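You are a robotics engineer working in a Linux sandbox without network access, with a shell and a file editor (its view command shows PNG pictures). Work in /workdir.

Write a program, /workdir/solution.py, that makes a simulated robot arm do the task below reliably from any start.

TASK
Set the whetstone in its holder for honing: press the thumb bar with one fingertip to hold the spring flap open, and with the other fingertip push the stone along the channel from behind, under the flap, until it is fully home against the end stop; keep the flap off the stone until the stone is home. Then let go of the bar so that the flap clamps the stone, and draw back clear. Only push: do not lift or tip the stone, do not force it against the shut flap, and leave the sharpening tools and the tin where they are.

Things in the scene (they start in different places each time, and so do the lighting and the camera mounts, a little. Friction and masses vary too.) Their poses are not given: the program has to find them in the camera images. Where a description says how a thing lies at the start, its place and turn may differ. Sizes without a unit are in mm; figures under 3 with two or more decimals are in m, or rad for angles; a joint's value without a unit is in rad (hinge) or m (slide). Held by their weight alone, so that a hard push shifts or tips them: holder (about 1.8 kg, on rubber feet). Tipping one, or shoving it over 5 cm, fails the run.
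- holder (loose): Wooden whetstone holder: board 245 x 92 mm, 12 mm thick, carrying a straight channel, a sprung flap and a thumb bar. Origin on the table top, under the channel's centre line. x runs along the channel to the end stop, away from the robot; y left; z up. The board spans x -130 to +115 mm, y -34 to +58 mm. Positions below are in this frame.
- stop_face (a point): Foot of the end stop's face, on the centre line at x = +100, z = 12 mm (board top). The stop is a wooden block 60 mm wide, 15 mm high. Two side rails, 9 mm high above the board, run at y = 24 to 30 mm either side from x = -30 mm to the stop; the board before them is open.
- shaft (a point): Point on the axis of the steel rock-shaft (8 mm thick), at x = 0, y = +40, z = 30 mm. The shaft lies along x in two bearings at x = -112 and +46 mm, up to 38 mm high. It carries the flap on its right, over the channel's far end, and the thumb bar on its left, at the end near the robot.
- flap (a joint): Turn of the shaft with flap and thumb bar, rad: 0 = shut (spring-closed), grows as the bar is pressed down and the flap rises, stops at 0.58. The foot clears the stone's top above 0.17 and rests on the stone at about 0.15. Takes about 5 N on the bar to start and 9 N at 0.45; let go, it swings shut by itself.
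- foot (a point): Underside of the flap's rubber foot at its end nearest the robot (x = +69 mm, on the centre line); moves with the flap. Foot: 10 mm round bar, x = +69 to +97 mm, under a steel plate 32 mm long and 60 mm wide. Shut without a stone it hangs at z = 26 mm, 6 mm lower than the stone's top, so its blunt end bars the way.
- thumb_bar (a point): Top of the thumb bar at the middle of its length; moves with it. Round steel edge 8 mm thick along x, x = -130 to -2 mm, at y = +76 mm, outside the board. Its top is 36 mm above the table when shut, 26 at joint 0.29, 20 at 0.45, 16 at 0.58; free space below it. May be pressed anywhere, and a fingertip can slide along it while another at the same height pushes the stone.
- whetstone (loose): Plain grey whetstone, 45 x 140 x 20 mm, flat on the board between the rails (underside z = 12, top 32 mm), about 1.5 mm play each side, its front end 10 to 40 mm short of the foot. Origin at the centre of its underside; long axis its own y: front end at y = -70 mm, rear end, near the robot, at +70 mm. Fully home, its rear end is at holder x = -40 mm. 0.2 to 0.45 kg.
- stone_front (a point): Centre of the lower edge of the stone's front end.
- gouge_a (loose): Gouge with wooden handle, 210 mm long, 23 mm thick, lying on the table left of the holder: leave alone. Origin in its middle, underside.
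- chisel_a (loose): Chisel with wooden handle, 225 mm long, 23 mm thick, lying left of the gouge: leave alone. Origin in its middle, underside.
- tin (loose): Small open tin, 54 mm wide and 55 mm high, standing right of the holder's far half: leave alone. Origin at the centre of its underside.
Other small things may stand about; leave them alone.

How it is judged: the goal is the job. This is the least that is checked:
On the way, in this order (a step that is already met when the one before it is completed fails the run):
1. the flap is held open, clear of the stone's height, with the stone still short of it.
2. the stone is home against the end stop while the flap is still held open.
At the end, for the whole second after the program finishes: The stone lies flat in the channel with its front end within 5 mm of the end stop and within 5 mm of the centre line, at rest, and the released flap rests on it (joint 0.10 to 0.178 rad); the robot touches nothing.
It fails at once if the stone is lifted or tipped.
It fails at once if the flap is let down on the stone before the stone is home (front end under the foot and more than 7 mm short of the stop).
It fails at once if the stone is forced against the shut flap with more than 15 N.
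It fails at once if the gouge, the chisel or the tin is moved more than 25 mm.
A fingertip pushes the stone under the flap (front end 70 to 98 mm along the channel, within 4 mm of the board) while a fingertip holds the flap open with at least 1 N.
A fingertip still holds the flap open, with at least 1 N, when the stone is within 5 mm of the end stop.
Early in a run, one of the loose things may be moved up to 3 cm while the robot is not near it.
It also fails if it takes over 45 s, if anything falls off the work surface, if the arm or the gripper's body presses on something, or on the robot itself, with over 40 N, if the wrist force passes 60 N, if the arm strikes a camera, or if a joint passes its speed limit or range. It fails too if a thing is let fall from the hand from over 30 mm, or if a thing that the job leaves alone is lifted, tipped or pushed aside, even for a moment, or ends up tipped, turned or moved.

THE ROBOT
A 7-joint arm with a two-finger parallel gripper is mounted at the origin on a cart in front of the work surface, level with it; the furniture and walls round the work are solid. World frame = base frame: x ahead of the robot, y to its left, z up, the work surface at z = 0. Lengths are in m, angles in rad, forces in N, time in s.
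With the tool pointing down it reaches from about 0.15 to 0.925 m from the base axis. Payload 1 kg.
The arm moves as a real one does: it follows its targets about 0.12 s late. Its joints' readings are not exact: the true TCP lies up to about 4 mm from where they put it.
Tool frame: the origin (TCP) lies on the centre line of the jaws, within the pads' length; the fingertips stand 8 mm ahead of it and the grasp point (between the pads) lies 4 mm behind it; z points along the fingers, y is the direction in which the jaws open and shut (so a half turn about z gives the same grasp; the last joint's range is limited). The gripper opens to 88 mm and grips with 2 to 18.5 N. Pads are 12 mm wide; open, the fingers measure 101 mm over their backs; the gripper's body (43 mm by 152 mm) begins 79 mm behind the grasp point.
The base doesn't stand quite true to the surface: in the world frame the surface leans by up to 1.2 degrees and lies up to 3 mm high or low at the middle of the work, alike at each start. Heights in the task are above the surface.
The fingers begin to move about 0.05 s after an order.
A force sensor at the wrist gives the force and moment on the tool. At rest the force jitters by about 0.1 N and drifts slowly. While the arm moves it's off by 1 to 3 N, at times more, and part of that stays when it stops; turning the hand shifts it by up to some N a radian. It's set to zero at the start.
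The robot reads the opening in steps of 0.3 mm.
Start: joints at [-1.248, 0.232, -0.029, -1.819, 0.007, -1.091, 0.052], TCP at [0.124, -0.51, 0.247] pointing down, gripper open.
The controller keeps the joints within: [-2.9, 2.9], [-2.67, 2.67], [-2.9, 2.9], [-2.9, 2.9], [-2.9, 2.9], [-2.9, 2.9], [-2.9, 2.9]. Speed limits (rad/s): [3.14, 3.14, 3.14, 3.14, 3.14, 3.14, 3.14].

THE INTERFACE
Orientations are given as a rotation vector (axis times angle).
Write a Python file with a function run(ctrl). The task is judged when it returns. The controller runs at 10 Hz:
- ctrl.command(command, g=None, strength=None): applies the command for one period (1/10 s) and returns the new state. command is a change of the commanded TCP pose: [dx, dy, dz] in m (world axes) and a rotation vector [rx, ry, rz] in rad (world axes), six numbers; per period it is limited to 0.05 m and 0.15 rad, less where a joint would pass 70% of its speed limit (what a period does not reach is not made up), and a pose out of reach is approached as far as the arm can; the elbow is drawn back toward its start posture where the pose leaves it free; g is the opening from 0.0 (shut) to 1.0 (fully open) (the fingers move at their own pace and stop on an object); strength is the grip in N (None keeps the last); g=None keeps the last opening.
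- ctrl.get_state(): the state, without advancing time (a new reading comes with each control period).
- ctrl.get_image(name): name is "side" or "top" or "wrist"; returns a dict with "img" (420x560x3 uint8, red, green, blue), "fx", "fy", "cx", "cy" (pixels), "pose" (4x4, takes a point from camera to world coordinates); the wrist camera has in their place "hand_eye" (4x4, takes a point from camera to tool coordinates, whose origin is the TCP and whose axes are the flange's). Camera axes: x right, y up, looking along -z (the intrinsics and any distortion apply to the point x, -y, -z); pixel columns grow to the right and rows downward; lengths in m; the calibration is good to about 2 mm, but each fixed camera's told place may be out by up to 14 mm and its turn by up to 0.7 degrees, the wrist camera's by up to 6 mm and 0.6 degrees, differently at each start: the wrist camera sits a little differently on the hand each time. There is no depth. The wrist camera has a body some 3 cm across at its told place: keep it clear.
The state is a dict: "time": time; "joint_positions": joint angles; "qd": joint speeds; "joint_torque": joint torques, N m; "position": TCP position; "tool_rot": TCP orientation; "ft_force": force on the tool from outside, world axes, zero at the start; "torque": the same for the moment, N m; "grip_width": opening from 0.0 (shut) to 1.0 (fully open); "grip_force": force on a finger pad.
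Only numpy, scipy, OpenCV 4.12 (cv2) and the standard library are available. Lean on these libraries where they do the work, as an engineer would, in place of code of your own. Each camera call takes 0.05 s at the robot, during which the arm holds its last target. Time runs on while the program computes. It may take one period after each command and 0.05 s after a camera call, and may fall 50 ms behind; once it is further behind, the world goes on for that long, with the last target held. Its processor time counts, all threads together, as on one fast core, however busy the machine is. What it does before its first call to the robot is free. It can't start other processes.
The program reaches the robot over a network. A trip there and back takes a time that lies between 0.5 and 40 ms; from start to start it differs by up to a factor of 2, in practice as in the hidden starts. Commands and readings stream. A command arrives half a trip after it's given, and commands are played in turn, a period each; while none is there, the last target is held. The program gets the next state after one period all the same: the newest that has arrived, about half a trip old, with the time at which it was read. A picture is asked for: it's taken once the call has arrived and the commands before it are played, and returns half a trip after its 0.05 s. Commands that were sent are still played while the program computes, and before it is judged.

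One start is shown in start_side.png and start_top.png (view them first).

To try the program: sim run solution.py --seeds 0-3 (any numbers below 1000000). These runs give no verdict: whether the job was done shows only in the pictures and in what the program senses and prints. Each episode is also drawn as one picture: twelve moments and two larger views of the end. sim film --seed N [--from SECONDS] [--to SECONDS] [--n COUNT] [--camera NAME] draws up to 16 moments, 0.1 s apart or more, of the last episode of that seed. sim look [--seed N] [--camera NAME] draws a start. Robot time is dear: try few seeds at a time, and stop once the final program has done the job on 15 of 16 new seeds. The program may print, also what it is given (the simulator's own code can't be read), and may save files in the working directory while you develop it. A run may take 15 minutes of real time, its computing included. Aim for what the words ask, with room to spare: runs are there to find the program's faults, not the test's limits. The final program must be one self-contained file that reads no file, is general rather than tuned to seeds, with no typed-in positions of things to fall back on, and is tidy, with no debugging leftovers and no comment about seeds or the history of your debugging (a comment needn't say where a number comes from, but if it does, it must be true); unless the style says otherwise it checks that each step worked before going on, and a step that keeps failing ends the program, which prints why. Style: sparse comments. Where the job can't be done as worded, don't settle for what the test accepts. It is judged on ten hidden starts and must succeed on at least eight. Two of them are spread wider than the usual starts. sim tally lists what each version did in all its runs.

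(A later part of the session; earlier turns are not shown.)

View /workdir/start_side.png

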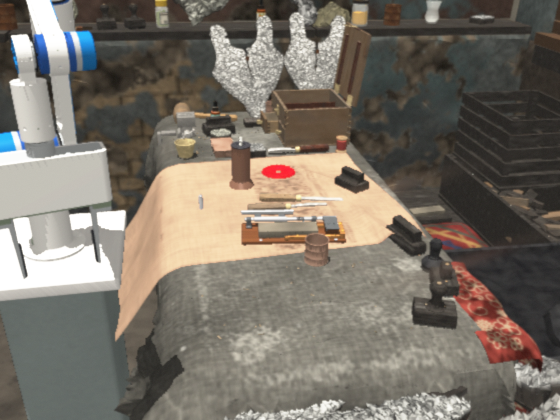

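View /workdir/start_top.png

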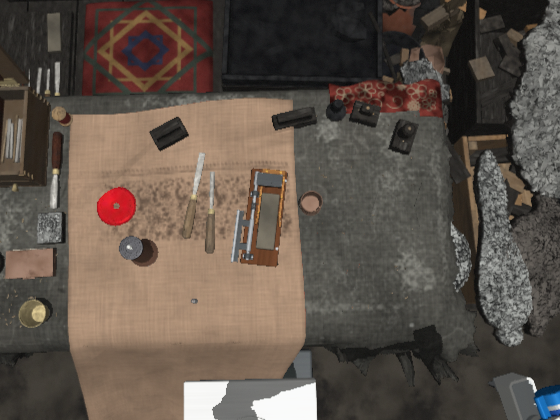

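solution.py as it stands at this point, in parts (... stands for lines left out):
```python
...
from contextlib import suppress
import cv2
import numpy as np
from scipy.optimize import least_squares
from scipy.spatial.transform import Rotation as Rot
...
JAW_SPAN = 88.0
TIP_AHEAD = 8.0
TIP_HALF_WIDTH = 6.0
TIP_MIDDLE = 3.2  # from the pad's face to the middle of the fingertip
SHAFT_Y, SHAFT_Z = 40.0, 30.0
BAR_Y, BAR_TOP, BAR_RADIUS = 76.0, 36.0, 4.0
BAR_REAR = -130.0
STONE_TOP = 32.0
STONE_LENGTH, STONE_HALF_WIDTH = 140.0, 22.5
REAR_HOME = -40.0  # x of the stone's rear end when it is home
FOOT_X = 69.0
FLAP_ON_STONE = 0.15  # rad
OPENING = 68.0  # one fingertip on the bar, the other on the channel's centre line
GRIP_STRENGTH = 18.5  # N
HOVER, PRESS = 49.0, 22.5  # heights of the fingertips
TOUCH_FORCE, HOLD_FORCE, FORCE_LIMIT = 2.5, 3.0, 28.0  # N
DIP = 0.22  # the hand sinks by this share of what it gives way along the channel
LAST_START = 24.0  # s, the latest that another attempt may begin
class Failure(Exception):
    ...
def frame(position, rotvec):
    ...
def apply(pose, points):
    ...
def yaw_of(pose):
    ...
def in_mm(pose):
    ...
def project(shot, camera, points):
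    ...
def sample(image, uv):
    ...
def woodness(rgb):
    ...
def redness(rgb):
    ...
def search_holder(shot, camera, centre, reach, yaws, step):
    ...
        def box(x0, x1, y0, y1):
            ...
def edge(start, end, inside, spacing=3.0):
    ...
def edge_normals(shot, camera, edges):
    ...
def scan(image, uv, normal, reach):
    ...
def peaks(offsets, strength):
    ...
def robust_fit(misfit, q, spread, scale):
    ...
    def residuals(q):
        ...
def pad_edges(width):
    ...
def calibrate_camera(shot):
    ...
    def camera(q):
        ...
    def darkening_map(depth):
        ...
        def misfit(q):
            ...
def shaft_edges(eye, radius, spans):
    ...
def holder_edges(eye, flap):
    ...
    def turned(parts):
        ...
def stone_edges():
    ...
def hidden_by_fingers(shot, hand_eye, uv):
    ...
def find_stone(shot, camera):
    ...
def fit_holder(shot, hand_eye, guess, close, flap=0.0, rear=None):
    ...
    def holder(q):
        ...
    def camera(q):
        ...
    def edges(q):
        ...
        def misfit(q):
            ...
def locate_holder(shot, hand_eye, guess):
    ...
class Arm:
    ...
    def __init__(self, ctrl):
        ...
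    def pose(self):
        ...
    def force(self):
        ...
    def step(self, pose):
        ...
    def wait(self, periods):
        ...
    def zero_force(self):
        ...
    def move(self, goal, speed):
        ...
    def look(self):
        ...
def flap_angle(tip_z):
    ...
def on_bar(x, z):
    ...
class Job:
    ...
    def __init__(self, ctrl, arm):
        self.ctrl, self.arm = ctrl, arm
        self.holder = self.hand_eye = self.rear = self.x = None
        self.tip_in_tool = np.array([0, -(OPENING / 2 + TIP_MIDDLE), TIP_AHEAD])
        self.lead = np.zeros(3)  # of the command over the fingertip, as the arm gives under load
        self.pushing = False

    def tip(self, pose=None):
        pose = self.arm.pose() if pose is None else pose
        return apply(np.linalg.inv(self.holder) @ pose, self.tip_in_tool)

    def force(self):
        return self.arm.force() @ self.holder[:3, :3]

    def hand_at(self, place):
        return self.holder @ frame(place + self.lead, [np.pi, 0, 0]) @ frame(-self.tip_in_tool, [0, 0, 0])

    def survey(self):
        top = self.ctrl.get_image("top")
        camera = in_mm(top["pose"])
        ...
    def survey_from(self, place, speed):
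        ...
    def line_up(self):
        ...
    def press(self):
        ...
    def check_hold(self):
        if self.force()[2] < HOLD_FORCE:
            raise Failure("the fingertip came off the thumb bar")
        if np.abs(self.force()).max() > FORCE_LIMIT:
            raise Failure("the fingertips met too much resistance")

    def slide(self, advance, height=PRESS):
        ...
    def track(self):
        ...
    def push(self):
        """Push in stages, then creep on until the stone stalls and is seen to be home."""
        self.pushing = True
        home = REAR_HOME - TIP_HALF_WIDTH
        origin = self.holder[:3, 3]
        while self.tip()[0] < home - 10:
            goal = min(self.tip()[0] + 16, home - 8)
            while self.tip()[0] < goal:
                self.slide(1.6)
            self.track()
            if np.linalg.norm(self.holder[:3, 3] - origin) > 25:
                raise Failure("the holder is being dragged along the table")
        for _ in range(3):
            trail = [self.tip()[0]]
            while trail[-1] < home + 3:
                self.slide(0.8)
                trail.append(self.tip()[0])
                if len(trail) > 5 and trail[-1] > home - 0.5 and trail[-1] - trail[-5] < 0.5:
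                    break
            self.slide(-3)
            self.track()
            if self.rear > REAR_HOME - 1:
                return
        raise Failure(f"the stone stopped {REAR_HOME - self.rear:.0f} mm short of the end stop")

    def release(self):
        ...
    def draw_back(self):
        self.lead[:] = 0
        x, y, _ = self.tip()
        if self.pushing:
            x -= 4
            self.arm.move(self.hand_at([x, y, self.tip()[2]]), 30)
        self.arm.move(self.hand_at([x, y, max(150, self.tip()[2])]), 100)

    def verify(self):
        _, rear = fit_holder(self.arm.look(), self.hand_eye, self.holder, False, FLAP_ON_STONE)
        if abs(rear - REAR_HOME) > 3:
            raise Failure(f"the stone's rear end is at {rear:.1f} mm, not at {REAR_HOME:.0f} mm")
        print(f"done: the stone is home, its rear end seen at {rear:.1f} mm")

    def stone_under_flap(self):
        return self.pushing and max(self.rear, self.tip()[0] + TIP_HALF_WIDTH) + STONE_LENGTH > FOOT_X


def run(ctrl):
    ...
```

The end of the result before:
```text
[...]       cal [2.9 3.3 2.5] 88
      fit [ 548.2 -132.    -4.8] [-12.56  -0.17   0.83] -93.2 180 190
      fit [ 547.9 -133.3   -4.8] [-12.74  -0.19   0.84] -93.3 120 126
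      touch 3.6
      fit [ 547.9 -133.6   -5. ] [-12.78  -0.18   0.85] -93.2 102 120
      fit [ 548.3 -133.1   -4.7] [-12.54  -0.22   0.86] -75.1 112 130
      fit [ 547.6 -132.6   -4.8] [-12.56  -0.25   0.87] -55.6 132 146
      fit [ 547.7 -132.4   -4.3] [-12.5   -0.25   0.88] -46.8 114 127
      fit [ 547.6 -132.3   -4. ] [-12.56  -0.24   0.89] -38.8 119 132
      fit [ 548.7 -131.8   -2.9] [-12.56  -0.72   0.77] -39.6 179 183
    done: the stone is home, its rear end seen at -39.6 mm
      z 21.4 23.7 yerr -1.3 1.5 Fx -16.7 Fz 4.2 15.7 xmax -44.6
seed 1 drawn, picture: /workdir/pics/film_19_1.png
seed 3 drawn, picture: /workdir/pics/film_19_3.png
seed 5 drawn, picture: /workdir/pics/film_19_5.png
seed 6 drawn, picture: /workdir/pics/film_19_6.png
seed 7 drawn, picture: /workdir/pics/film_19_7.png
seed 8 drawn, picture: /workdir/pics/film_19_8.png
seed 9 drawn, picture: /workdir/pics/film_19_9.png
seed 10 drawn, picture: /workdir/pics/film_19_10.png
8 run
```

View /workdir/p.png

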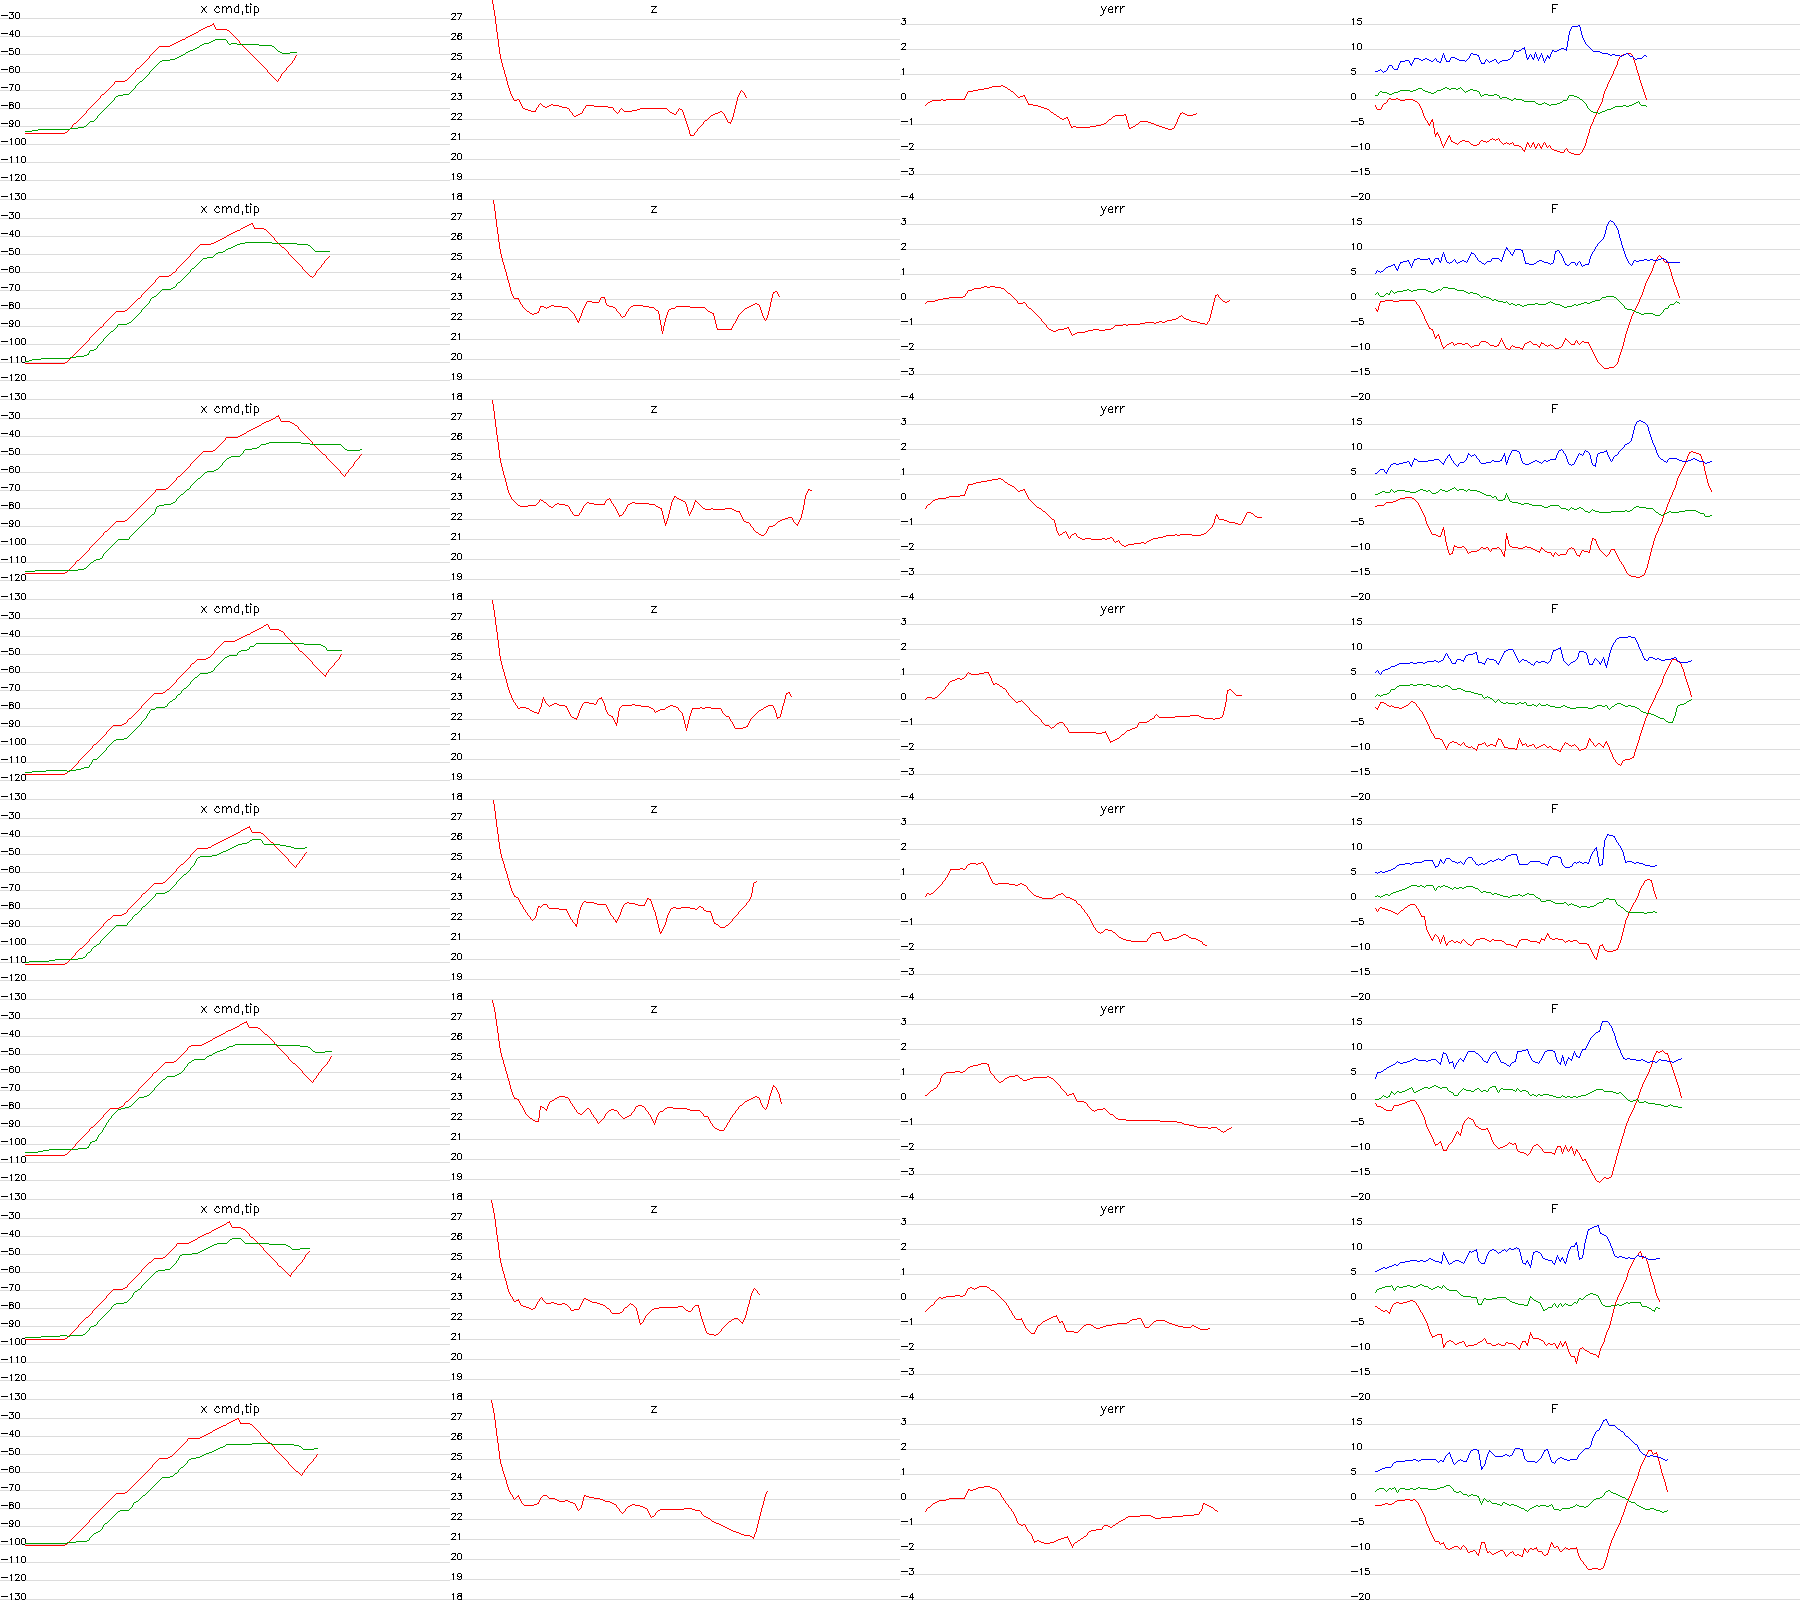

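```bash
cd /workdir; python3 - <<'E'
s=open('solution.py').read()
s=s.replace('''        if self.force()[2] < HOLD_FORCE:
            raise''','''        self.unloaded = self.unloaded + 1 if self.force()[2] < HOLD_FORCE else 0
        if self.unloaded >= 3:
            raise''')
s=s.replace('''        self.pushing = False
''','''        self.origin = None  # where the holder stood before the push
        self.unloaded = 0  # periods in a row without the bar's force
''')
s=s.replace('''        self.pushing = True
''','''        self.origin = self.holder[:3, 3]
''').replace('''        origin = self.holder[:3, 3]
        while''','''        while''').replace('np.linalg.norm(self.holder[:3, 3] - origin) > 25','self.holder_shift() > 25')
s=s.replace('        if self.pushing:\n','        if self.origin is not None:\n').replace('''        return self.pushing and max(self.rear, self.tip()[0] + TIP_HALF_WIDTH) + STONE_LENGTH > FOOT_X''','''        if self.origin is None:
            return False
        return max(self.rear, self.tip()[0] + TIP_HALF_WIDTH) + STONE_LENGTH > FOOT_X''')
s=s.replace('''    def hand_at(''','''    def holder_shift(self):
        return np.linalg.norm((self.holder[:3, 3] - self.origin)[:2])

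    def hand_at(''')
s=s.replace('''        _, rear = fit_holder(self.arm.look(), self.hand_eye, self.holder, False''','''        self.holder, rear = fit_holder(self.arm.look(), self.hand_eye, self.holder, False''')
s=s.replace('''its rear end seen at {rear:.1f} mm")''','''its rear end at {rear:.1f} mm; the holder shifted {self.holder_shift():.1f} mm")''')
open('solution.py','w').write(s)
E
for s in $(seq 100 123); do sim look --seed $s --camera top; done | awk '{print $2}' > looks.txt
python3 - <<'E'
from solution import *
import pickle,glob
top=pickle.load(open(sorted(glob.glob('d/p1_*'))[0],'rb'))[0];cam=in_mm(top['pose']);out=[]
mid=cam[:3,3]-cam[:3,2]*cam[2,3]/cam[2,2];print(mid)
for f in open('looks.txt').read().split():
    im=cv2.imread(f);t=dict(top,img=im[...,::-1].copy())
    H=search_holder(t,cam,mid,650,np.radians(np.arange(-60,61,4)),3)
    cv2.polylines(im,[project(t,cam,apply(H,[(-130,-34,12),(115,-34,12),(115,58,12),(-130,58,12)])).astype(np.int32)],True,(0,255,0))
    out.append(im[90:330,140:460])
cv2.imwrite('m.png',np.vstack([np.hstack(out[i:i+6]) for i in range(0,24,6)]))
E
sed -n '/^class Job/,$p' solution.py; awk 'length>120' solution.py; python3 -m pyflakes solution.py
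```

View /workdir/m.png

```text
[525.81167907 -71.42656593   0.        ]
class Job:
    """The steps of the task. Places are those of the fingertip on the thumb bar, in the holder frame."""

    def __init__(self, ctrl, arm):
        self.ctrl, self.arm = ctrl, arm
        self.holder = self.hand_eye = self.rear = self.x = None
        self.tip_in_tool = np.array([0, -(OPENING / 2 + TIP_MIDDLE), TIP_AHEAD])
        self.lead = np.zeros(3)  # of the command over the fingertip, as the arm gives under load
        self.origin = None  # where the holder stood before the push
        self.unloaded = 0  # periods in a row without the bar's force

    def tip(self, pose=None):
        pose = self.arm.pose() if pose is None else pose
        return apply(np.linalg.inv(self.holder) @ pose, self.tip_in_tool)

    def force(self):
        return self.arm.force() @ self.holder[:3, :3]

    def holder_shift(self):
        return np.linalg.norm((self.holder[:3, 3] - self.origin)[:2])

    def hand_at(self, place):
        return self.holder @ frame(place + self.lead, [np.pi, 0, 0]) @ frame(-self.tip_in_tool, [0, 0, 0])

    def survey(self):
        top = self.ctrl.get_image("top")
        camera = in_mm(top["pose"])
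        middle = camera[:3, 3] - camera[:3, 2] * camera[2, 3] / camera[2, 2]
        self.holder = search_holder(top, camera, middle, 650, np.radians(np.arange(-60, 61, 4)), 3)
        self.survey_from([-50, BAR_Y, 200], 220)
        self.survey_from([-65, BAR_Y, 130], 100)

    def survey_from(self, place, speed):
        self.arm.move(self.hand_at(place), speed)
        shot = self.arm.look()
        self.hand_eye = calibrate_camera(shot)
        self.holder, self.rear = locate_holder(shot, self.hand_eye, self.holder)

    def line_up(self):
        """Hover with one fingertip over the bar and the other just behind the stone."""
        behind = self.rear - TIP_HALF_WIDTH
        self.x = np.clip(BAR_REAR + 4, behind - 6.5, behind - 4)
        if self.x < BAR_REAR - 3:
            raise Failure("the stone lies too far back to reach it and the thumb bar at once")
        place = on_bar(self.x, HOVER)
        for _ in range(4):
            self.arm.move(self.hand_at(place), 80)
            self.holder, self.rear = fit_holder(self.arm.look(), self.hand_eye, self.holder, True, rear=self.rear)
            self.lead = self.tip(self.arm.target) - self.tip()
            error = np.abs(self.tip() - place)
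            if error[0] < 1.5 and error[1] < 1.0:
                return
        raise Failure("the fingertip would not line up with the thumb bar")

    def press(self):
        """Feel for the bar, take the fingertips' height from the touch, and press the flap open."""
        self.arm.zero_force()
        z = HOVER
        while self.force()[2] < TOUCH_FORCE:
            z -= 1.0
            if z < BAR_TOP - 8:
                raise Failure("the fingertip missed the thumb bar")
            self.arm.step(self.hand_at(on_bar(self.x, z)))
        surplus = self.tip()[2] - BAR_TOP
        if abs(surplus) > 7:
            raise Failure("the fingertip met something that is not the thumb bar")
        self.tip_in_tool[2] += surplus
        for z in np.linspace(z - surplus, PRESS, 11)[1:]:
            self.arm.step(self.hand_at(on_bar(self.x, z)))
            self.check_hold()
        self.arm.wait(2)
        self.track()
        if abs(self.tip()[2] - PRESS) > 3:
            raise Failure("the thumb bar did not go down")

    def check_hold(self):
        self.unloaded = self.unloaded + 1 if self.force()[2] < HOLD_FORCE else 0
        if self.unloaded >= 3:
            raise Failure("the fingertip came off the thumb bar")
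        if np.abs(self.force()).max() > FORCE_LIMIT:
            raise Failure("the fingertips met too much resistance")

    def slide(self, advance, height=PRESS):
        """One period along the pressed bar, steering the fingertip onto its crest."""
        self.x += advance
        place, tip = on_bar(self.x, height), self.tip()
        error = place - tip
        self.lead[2] = np.clip(self.lead[2] + 0.15 * error[2], -7, 7)
        self.arm.step(self.hand_at(place + [0, 0.5 * error[1], DIP * error[0]]))
        if abs(self.tip()[0] - tip[0]) > 0.5:  # a stuck fingertip would only wind the correction up
            self.lead[1] = np.clip(self.lead[1] + 0.1 * error[1], -4, 4)
        self.check_hold()

    def track(self):
        """Pause on the bar and update the places of the holder and the stone from a picture."""
        for _ in range(3):
            self.slide(0)
        try:
            self.holder, self.rear = fit_holder(self.arm.look(), self.hand_eye, self.holder, True,
                                                flap_angle(self.tip()[2]))
        except Failure as why:
            print(f"going on by touch: {why}")
            self.rear = max(self.rear, self.tip()[0] + TIP_HALF_WIDTH)

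    def push(self):
        """Push in stages, then creep on until the stone stalls and is seen to be home."""
        self.origin = self.holder[:3, 3]
        home = REAR_HOME - TIP_HALF_WIDTH
        while self.tip()[0] < home - 10:
            goal = min(self.tip()[0] + 16, home - 8)
            while self.tip()[0] < goal:
                self.slide(1.6)
            self.track()
            if self.holder_shift() > 25:
                raise Failure("the holder is being dragged along the table")
        for _ in range(3):
            trail = [self.tip()[0]]
            while trail[-1] < home + 3:
                self.slide(0.8)
                trail.append(self.tip()[0])
                if len(trail) > 5 and trail[-1] > home - 0.5 and trail[-1] - trail[-5] < 0.5:
                    break
            self.slide(-3)
            self.track()
            if self.rear > REAR_HOME - 1:
                return
        raise Failure(f"the stone stopped {REAR_HOME - self.rear:.0f} mm short of the end stop")

    def release(self):
        """Slide back off the stone, so that the rising fingertip cannot lift it, then let the bar up."""
        back = self.tip()[0] - 2
        while self.tip()[0] > back:
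            self.slide(-1.6, PRESS - 0.5)
        while self.x < self.tip()[0] - 3:
            self.slide(2)
        for z in np.arange(PRESS, HOVER - 6, 1.5):
            self.arm.step(self.hand_at(on_bar(self.x, z)))

    def draw_back(self):
        self.lead[:] = 0
        x, y, _ = self.tip()
        if self.origin is not None:
            x -= 4
            self.arm.move(self.hand_at([x, y, self.tip()[2]]), 30)
        self.arm.move(self.hand_at([x, y, max(150, self.tip()[2])]), 100)

    def verify(self):
        self.holder, rear = fit_holder(self.arm.look(), self.hand_eye, self.holder, False, FLAP_ON_STONE)
        if abs(rear - REAR_HOME) > 3:
            raise Failure(f"the stone's rear end is at {rear:.1f} mm, not at {REAR_HOME:.0f} mm")
        print(f"done: the stone is home, its rear end at {rear:.1f} mm; the holder shifted {self.holder_shift():.1f} mm")

    def stone_under_flap(self):
        if self.origin is None:
            return False
        return max(self.rear, self.tip()[0] + TIP_HALF_WIDTH) + STONE_LENGTH > FOOT_X


def run(ctrl):
    arm = Arm(ctrl)
    for attempt in range(1, 4):
        job = Job(ctrl, arm)
        try:
            job.survey()
            job.line_up()
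            job.press()
            job.push()
            job.release()
            job.draw_back()
            job.verify()
            return
        except Failure as why:
            print(f"attempt {attempt} failed: {why}")
        past_retry = job.stone_under_flap()
        if job.holder is not None:
            job.draw_back()
        if past_retry or arm.state["time"] > LAST_START:
            break
    print("stopping without having confirmed the job")
        print(f"done: the stone is home, its rear end at {rear:.1f} mm; the holder shifted {self.holder_shift():.1f} mm")
```

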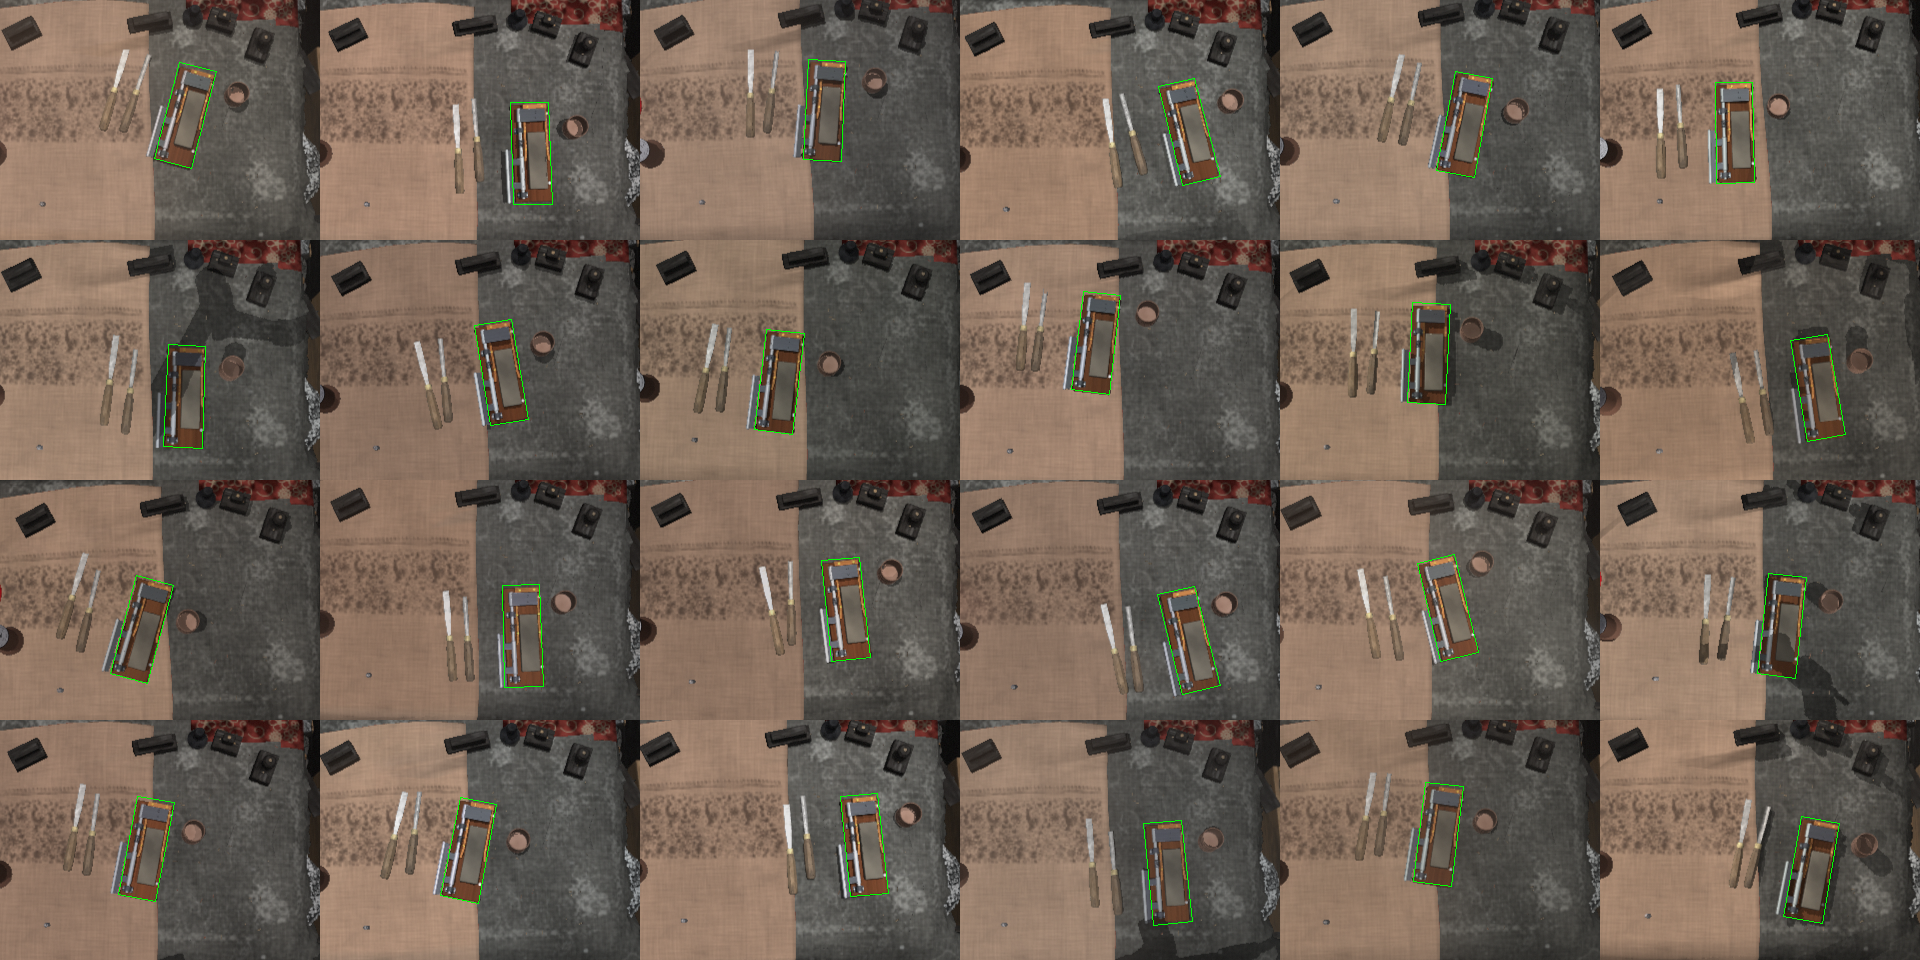

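```bash
cd /workdir; python3 - <<'E'
s=open('solution.py').read()
s=s.replace('''done: the stone is home, its rear end at {rear:.1f} mm; the holder shifted''','''done: stone home, rear end at {rear:.1f} mm; the holder shifted''')
open('solution.py','w').write(s)
E
sim run solution.py --seeds 106-113
```

```text
seed 106: ran (22.21 s, 0.24 s of it while the program computed)
  peaks (forces smoothed over 0.04 s; joint_speed as a share of its limit): {'wrist_N': 18.17, 'joint_speed': 0.14}
  printed:
    done: stone home, rear end at -39.7 mm; the holder shifted 2.7 mm
seed 107: ran (23.53 s, 0.31 s of it while the program computed)
  peaks (forces smoothed over 0.04 s; joint_speed as a share of its limit): {'wrist_N': 22.25, 'joint_speed': 0.14}
  printed:
    done: stone home, rear end at -39.5 mm; the holder shifted 2.4 mm
seed 108: ran (24.33 s, 0.31 s of it while the program computed)
  peaks (forces smoothed over 0.04 s; joint_speed as a share of its limit): {'wrist_N': 19.59, 'joint_speed': 0.17}
  printed:
    done: stone home, rear end at -39.4 mm; the holder shifted 2.2 mm
seed 109: ran (22.52 s, 0.3 s of it while the program computed)
  peaks (forces smoothed over 0.04 s; joint_speed as a share of its limit): {'wrist_N': 18.36, 'joint_speed': 0.16}
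  printed:
    done: stone home, rear end at -39.8 mm; the holder shifted 3.9 mm
seed 110: ran (23.08 s, 0.36 s of it while the program computed)
  peaks (forces smoothed over 0.04 s; joint_speed as a share of its limit): {'wrist_N': 21.2, 'joint_speed': 0.16}
  printed:
    done: stone home, rear end at -39.1 mm; the holder shifted 2.2 mm
seed 111: ran (22.97 s, 0.15 s of it while the program computed)
  peaks (forces smoothed over 0.04 s; joint_speed as a share of its limit): {'wrist_N': 21.86, 'joint_speed': 0.12}
  printed:
    done: stone home, rear end at -39.9 mm; the holder shifted 1.7 mm
seed 112: ran (24.63 s, 0.06 s of it while the program computed)
  peaks (forces smoothed over 0.04 s; joint_speed as a share of its limit): {'wrist_N': 17.95, 'joint_speed': 0.17}
  printed:
    done: stone home, rear end at -39.8 mm; the holder shifted 4.3 mm
seed 113: ran (22.82 s, 0.2 s of it while the program computed)
  peaks (forces smoothed over 0.04 s; joint_speed as a share of its limit): {'wrist_N': 24.72, 'joint_speed': 0.12}
  printed:
    done: stone home, rear end at -39.5 mm; the holder shifted 1.5 mm
seed 106 drawn, picture: /workdir/pics/film_27_106.png
seed 107 drawn, picture: /workdir/pics/film_27_107.png
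seed 108 drawn, picture: /workdir/pics/film_27_108.png
seed 109 drawn, picture: /workdir/pics/film_27_109.png
seed 110 drawn, picture: /workdir/pics/film_27_110.png
seed 111 drawn, picture: /workdir/pics/film_27_111.png
seed 112 drawn, picture: /workdir/pics/film_27_112.png
seed 113 drawn, picture: /workdir/pics/film_27_113.png
8 run
```

```bash
cd /workdir; sim run solution.py --seeds 200-207; sim film --seed 112 --from 8 --to 23 --n 16 --camera wrist
```

View /workdir/pics/film_27_112.png

```text
seed 200: ran (23.16 s, 0.34 s of it while the program computed)
  peaks (forces smoothed over 0.04 s; joint_speed as a share of its limit): {'wrist_N': 17.73, 'joint_speed': 0.16}
  printed:
    done: stone home, rear end at -39.3 mm; the holder shifted 2.4 mm
seed 201: ran (22.73 s, 0.21 s of it while the program computed)
  peaks (forces smoothed over 0.04 s; joint_speed as a share of its limit): {'wrist_N': 19.23, 'joint_speed': 0.15}
  printed:
    done: stone home, rear end at -39.4 mm; the holder shifted 2.2 mm
seed 202: ran (23.98 s, 0.27 s of it while the program computed)
  peaks (forces smoothed over 0.04 s; joint_speed as a share of its limit): {'wrist_N': 22.4, 'joint_speed': 0.13}
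  printed:
    done: stone home, rear end at -39.3 mm; the holder shifted 1.8 mm
seed 203: ran (23.32 s, 0.31 s of it while the program computed)
  peaks (forces smoothed over 0.04 s; joint_speed as a share of its limit): {'wrist_N': 17.14, 'joint_speed': 0.16}
  printed:
    done: stone home, rear end at -39.5 mm; the holder shifted 3.3 mm
seed 204: ran (24.16 s, 0.28 s of it while the program computed)
  peaks (forces smoothed over 0.04 s; joint_speed as a share of its limit): {'wrist_N': 19.97, 'joint_speed': 0.16}
  printed:
    done: stone home, rear end at -39.4 mm; the holder shifted 2.0 mm
seed 205: ran (23.3 s, 0.18 s of it while the program computed)
  peaks (forces smoothed over 0.04 s; joint_speed as a share of its limit): {'wrist_N': 22.59, 'joint_speed': 0.16}
  printed:
    done: stone home, rear end at -39.9 mm; the holder shifted 2.3 mm
seed 206: ran (22.73 s, 0.22 s of it while the program computed)
  peaks (forces smoothed over 0.04 s; joint_speed as a share of its limit): {'wrist_N': 22.99, 'joint_speed': 0.14}
  printed:
    done: stone home, rear end at -39.3 mm; the holder shifted 1.2 mm
seed 207: ran (22.39 s, 0.27 s of it while the program computed)
  peaks (forces smoothed over 0.04 s; joint_speed as a share of its limit): {'wrist_N': 17.04, 'joint_speed': 0.15}
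  printed:
    done: stone home, rear end at -39.1 mm; the holder shifted 2.5 mm
seed 200 drawn, picture: /workdir/pics/film_35_200.png
seed 201 drawn, picture: /workdir/pics/film_35_201.png
seed 202 drawn, picture: /workdir/pics/film_35_202.png
seed 203 drawn, picture: /workdir/pics/film_35_203.png
seed 204 drawn, picture: /workdir/pics/film_35_204.png
seed 205 drawn, picture: /workdir/pics/film_35_205.png
seed 206 drawn, picture: /workdir/pics/film_35_206.png
seed 207 drawn, picture: /workdir/pics/film_35_207.png
8 run
picture: /workdir/pics/part_0_112.png
```

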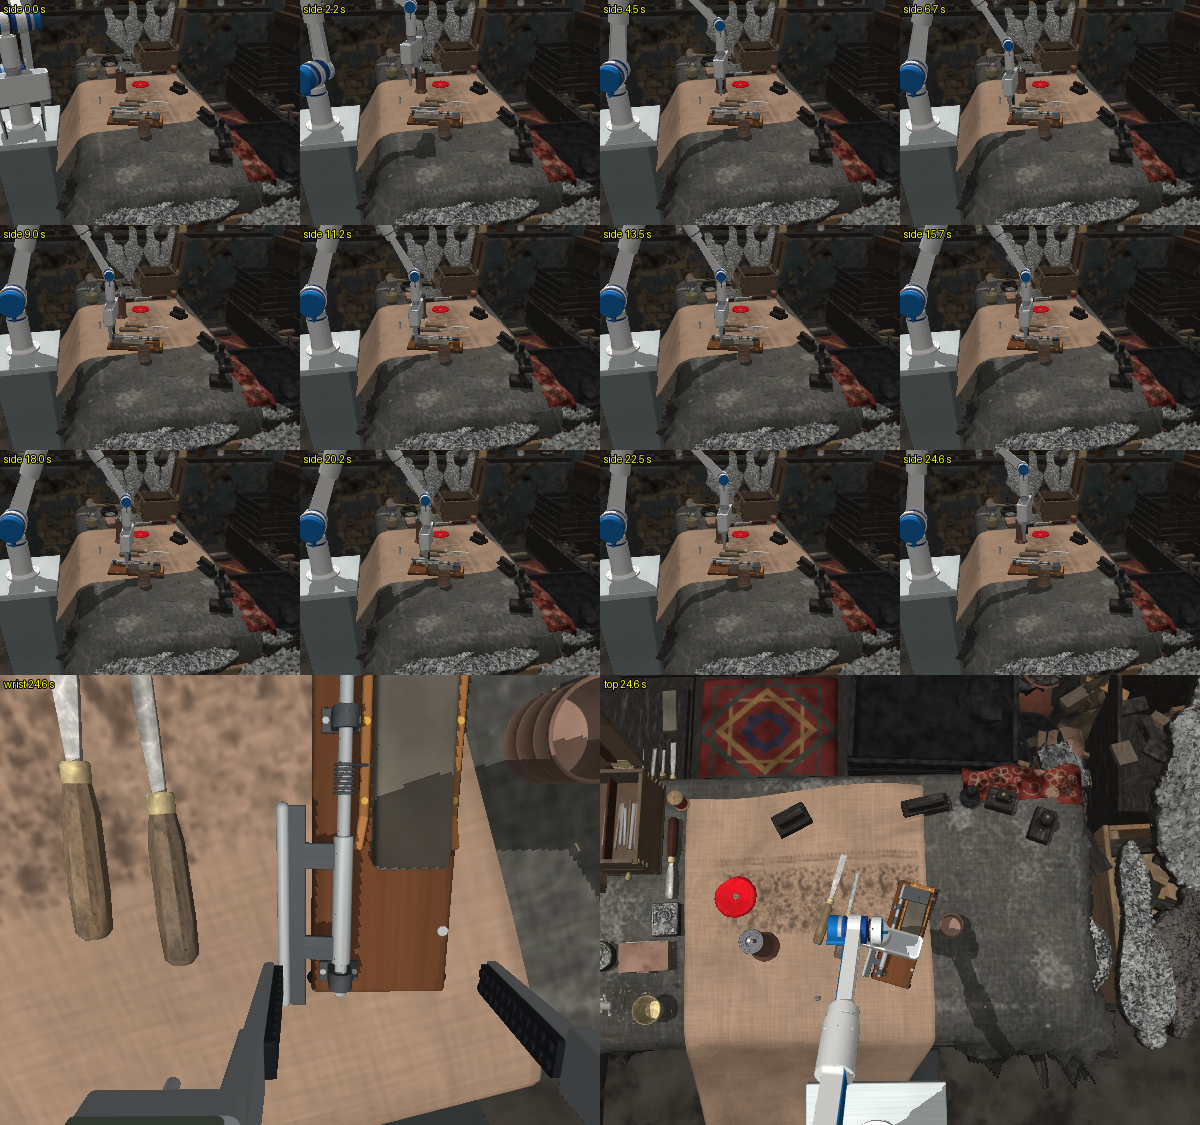

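View /workdir/pics/part_0_112.png

```bash
cd /workdir; sim tally; sed -n 1,36p solution.py; grep -n -i -E "debug|seed|open\(|pickle" solution.py
```

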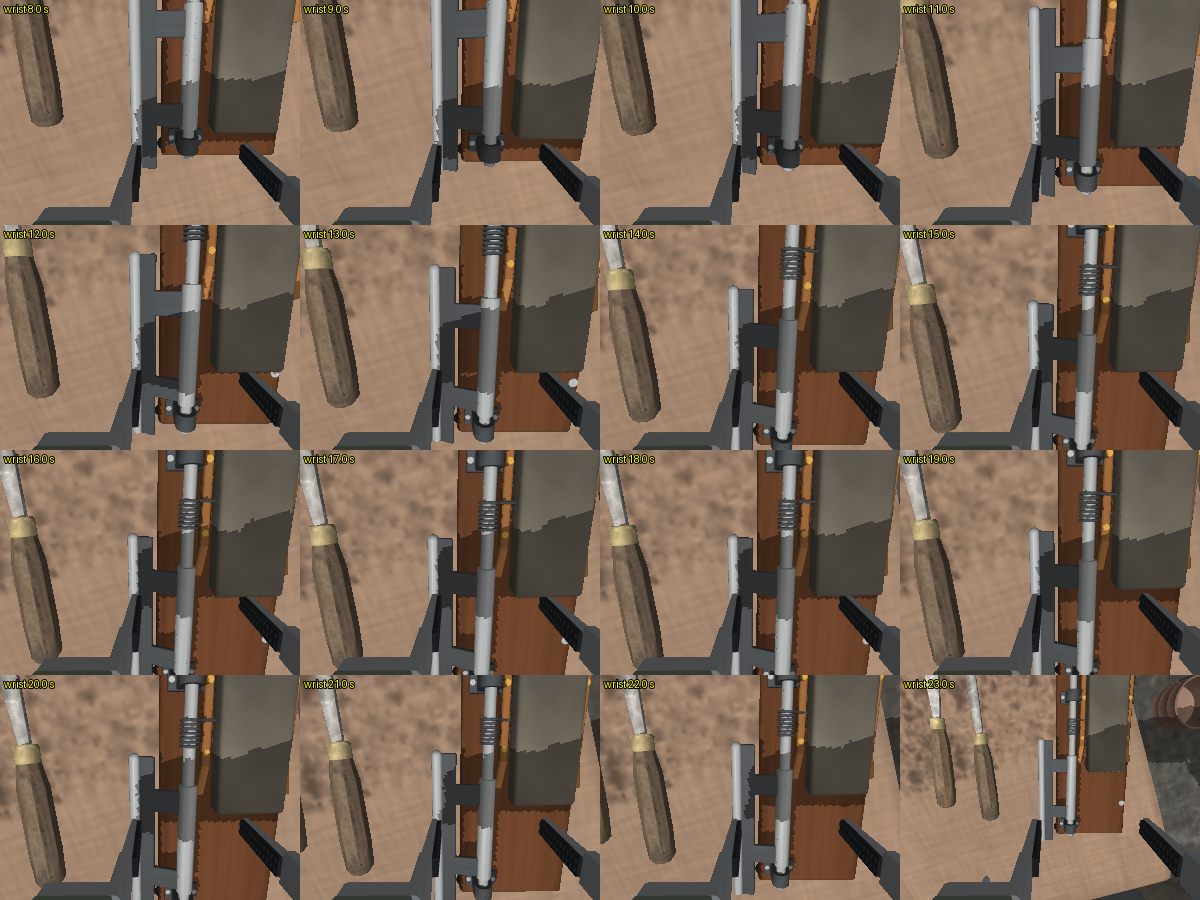

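```text
version 1, p0.py: 1 runs, on seeds 1; peak wrist force 0 N, highest fall 0 mm, largest shift of a thing to be left alone 0 mm
version 2, p1.py: 2 runs, on seeds 1-2; peak wrist force 0 N, highest fall 0 mm, largest shift of a thing to be left alone 0 mm
version 3, t.py: 1 runs, on seeds 2; peak wrist force 16 N, highest fall 2 mm, largest shift of a thing to be left alone 0 mm
version 4, t.py: 1 runs, on seeds 2; peak wrist force 23 N, highest fall 0 mm, largest shift of a thing to be left alone 0 mm
version 5, t.py: 4 runs, on seeds 0-1,3-4; peak wrist force 26 N, highest fall 0 mm, largest shift of a thing to be left alone 0 mm
version 6, e.py: 1 runs, on seeds 4; peak wrist force 25 N, highest fall 0 mm, largest shift of a thing to be left alone 0 mm
version 7, e.py: 1 runs, on seeds 4; peak wrist force 23 N, highest fall 0 mm, largest shift of a thing to be left alone 0 mm
version 8, t.py: 8 runs, on seeds 1,3,5-10; peak wrist force 23 N, highest fall 0 mm, largest shift of a thing to be left alone 0 mm
version 9, solution.py as it stands: 16 runs, on seeds 106-113,200-207; peak wrist force 25 N, highest fall 0 mm, largest shift of a thing to be left alone 0 mm
"""Hold the flap open with one fingertip and push the whetstone home with the other."""
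from contextlib import suppress

import cv2
import numpy as np
from scipy.optimize import least_squares
from scipy.spatial.transform import Rotation as Rot

cv2.setNumThreads(1)

# All lengths are in mm. Holder frame: x along the channel, y left, z up.
JAW_SPAN = 88.0
TIP_AHEAD = 8.0
TIP_HALF_WIDTH = 6.0
TIP_MIDDLE = 3.2  # from the pad's face to the middle of the fingertip
SHAFT_Y, SHAFT_Z = 40.0, 30.0
BAR_Y, BAR_TOP, BAR_RADIUS = 76.0, 36.0, 4.0
BAR_REAR = -130.0
STONE_TOP = 32.0
STONE_LENGTH, STONE_HALF_WIDTH = 140.0, 22.5
REAR_HOME = -40.0  # x of the stone's rear end when it is home
FOOT_X = 69.0
FLAP_ON_STONE = 0.15  # rad

OPENING = 68.0  # one fingertip on the bar, the other on the channel's centre line
GRIP_STRENGTH = 18.5  # N
HOVER, PRESS = 49.0, 22.5  # heights of the fingertips
TOUCH_FORCE, HOLD_FORCE, FORCE_LIMIT = 2.5, 3.0, 28.0  # N
DIP = 0.22  # the hand sinks by this share of what it gives way along the channel
LAST_START = 24.0  # s, the latest that another attempt may begin


class Failure(Exception):
    pass
```

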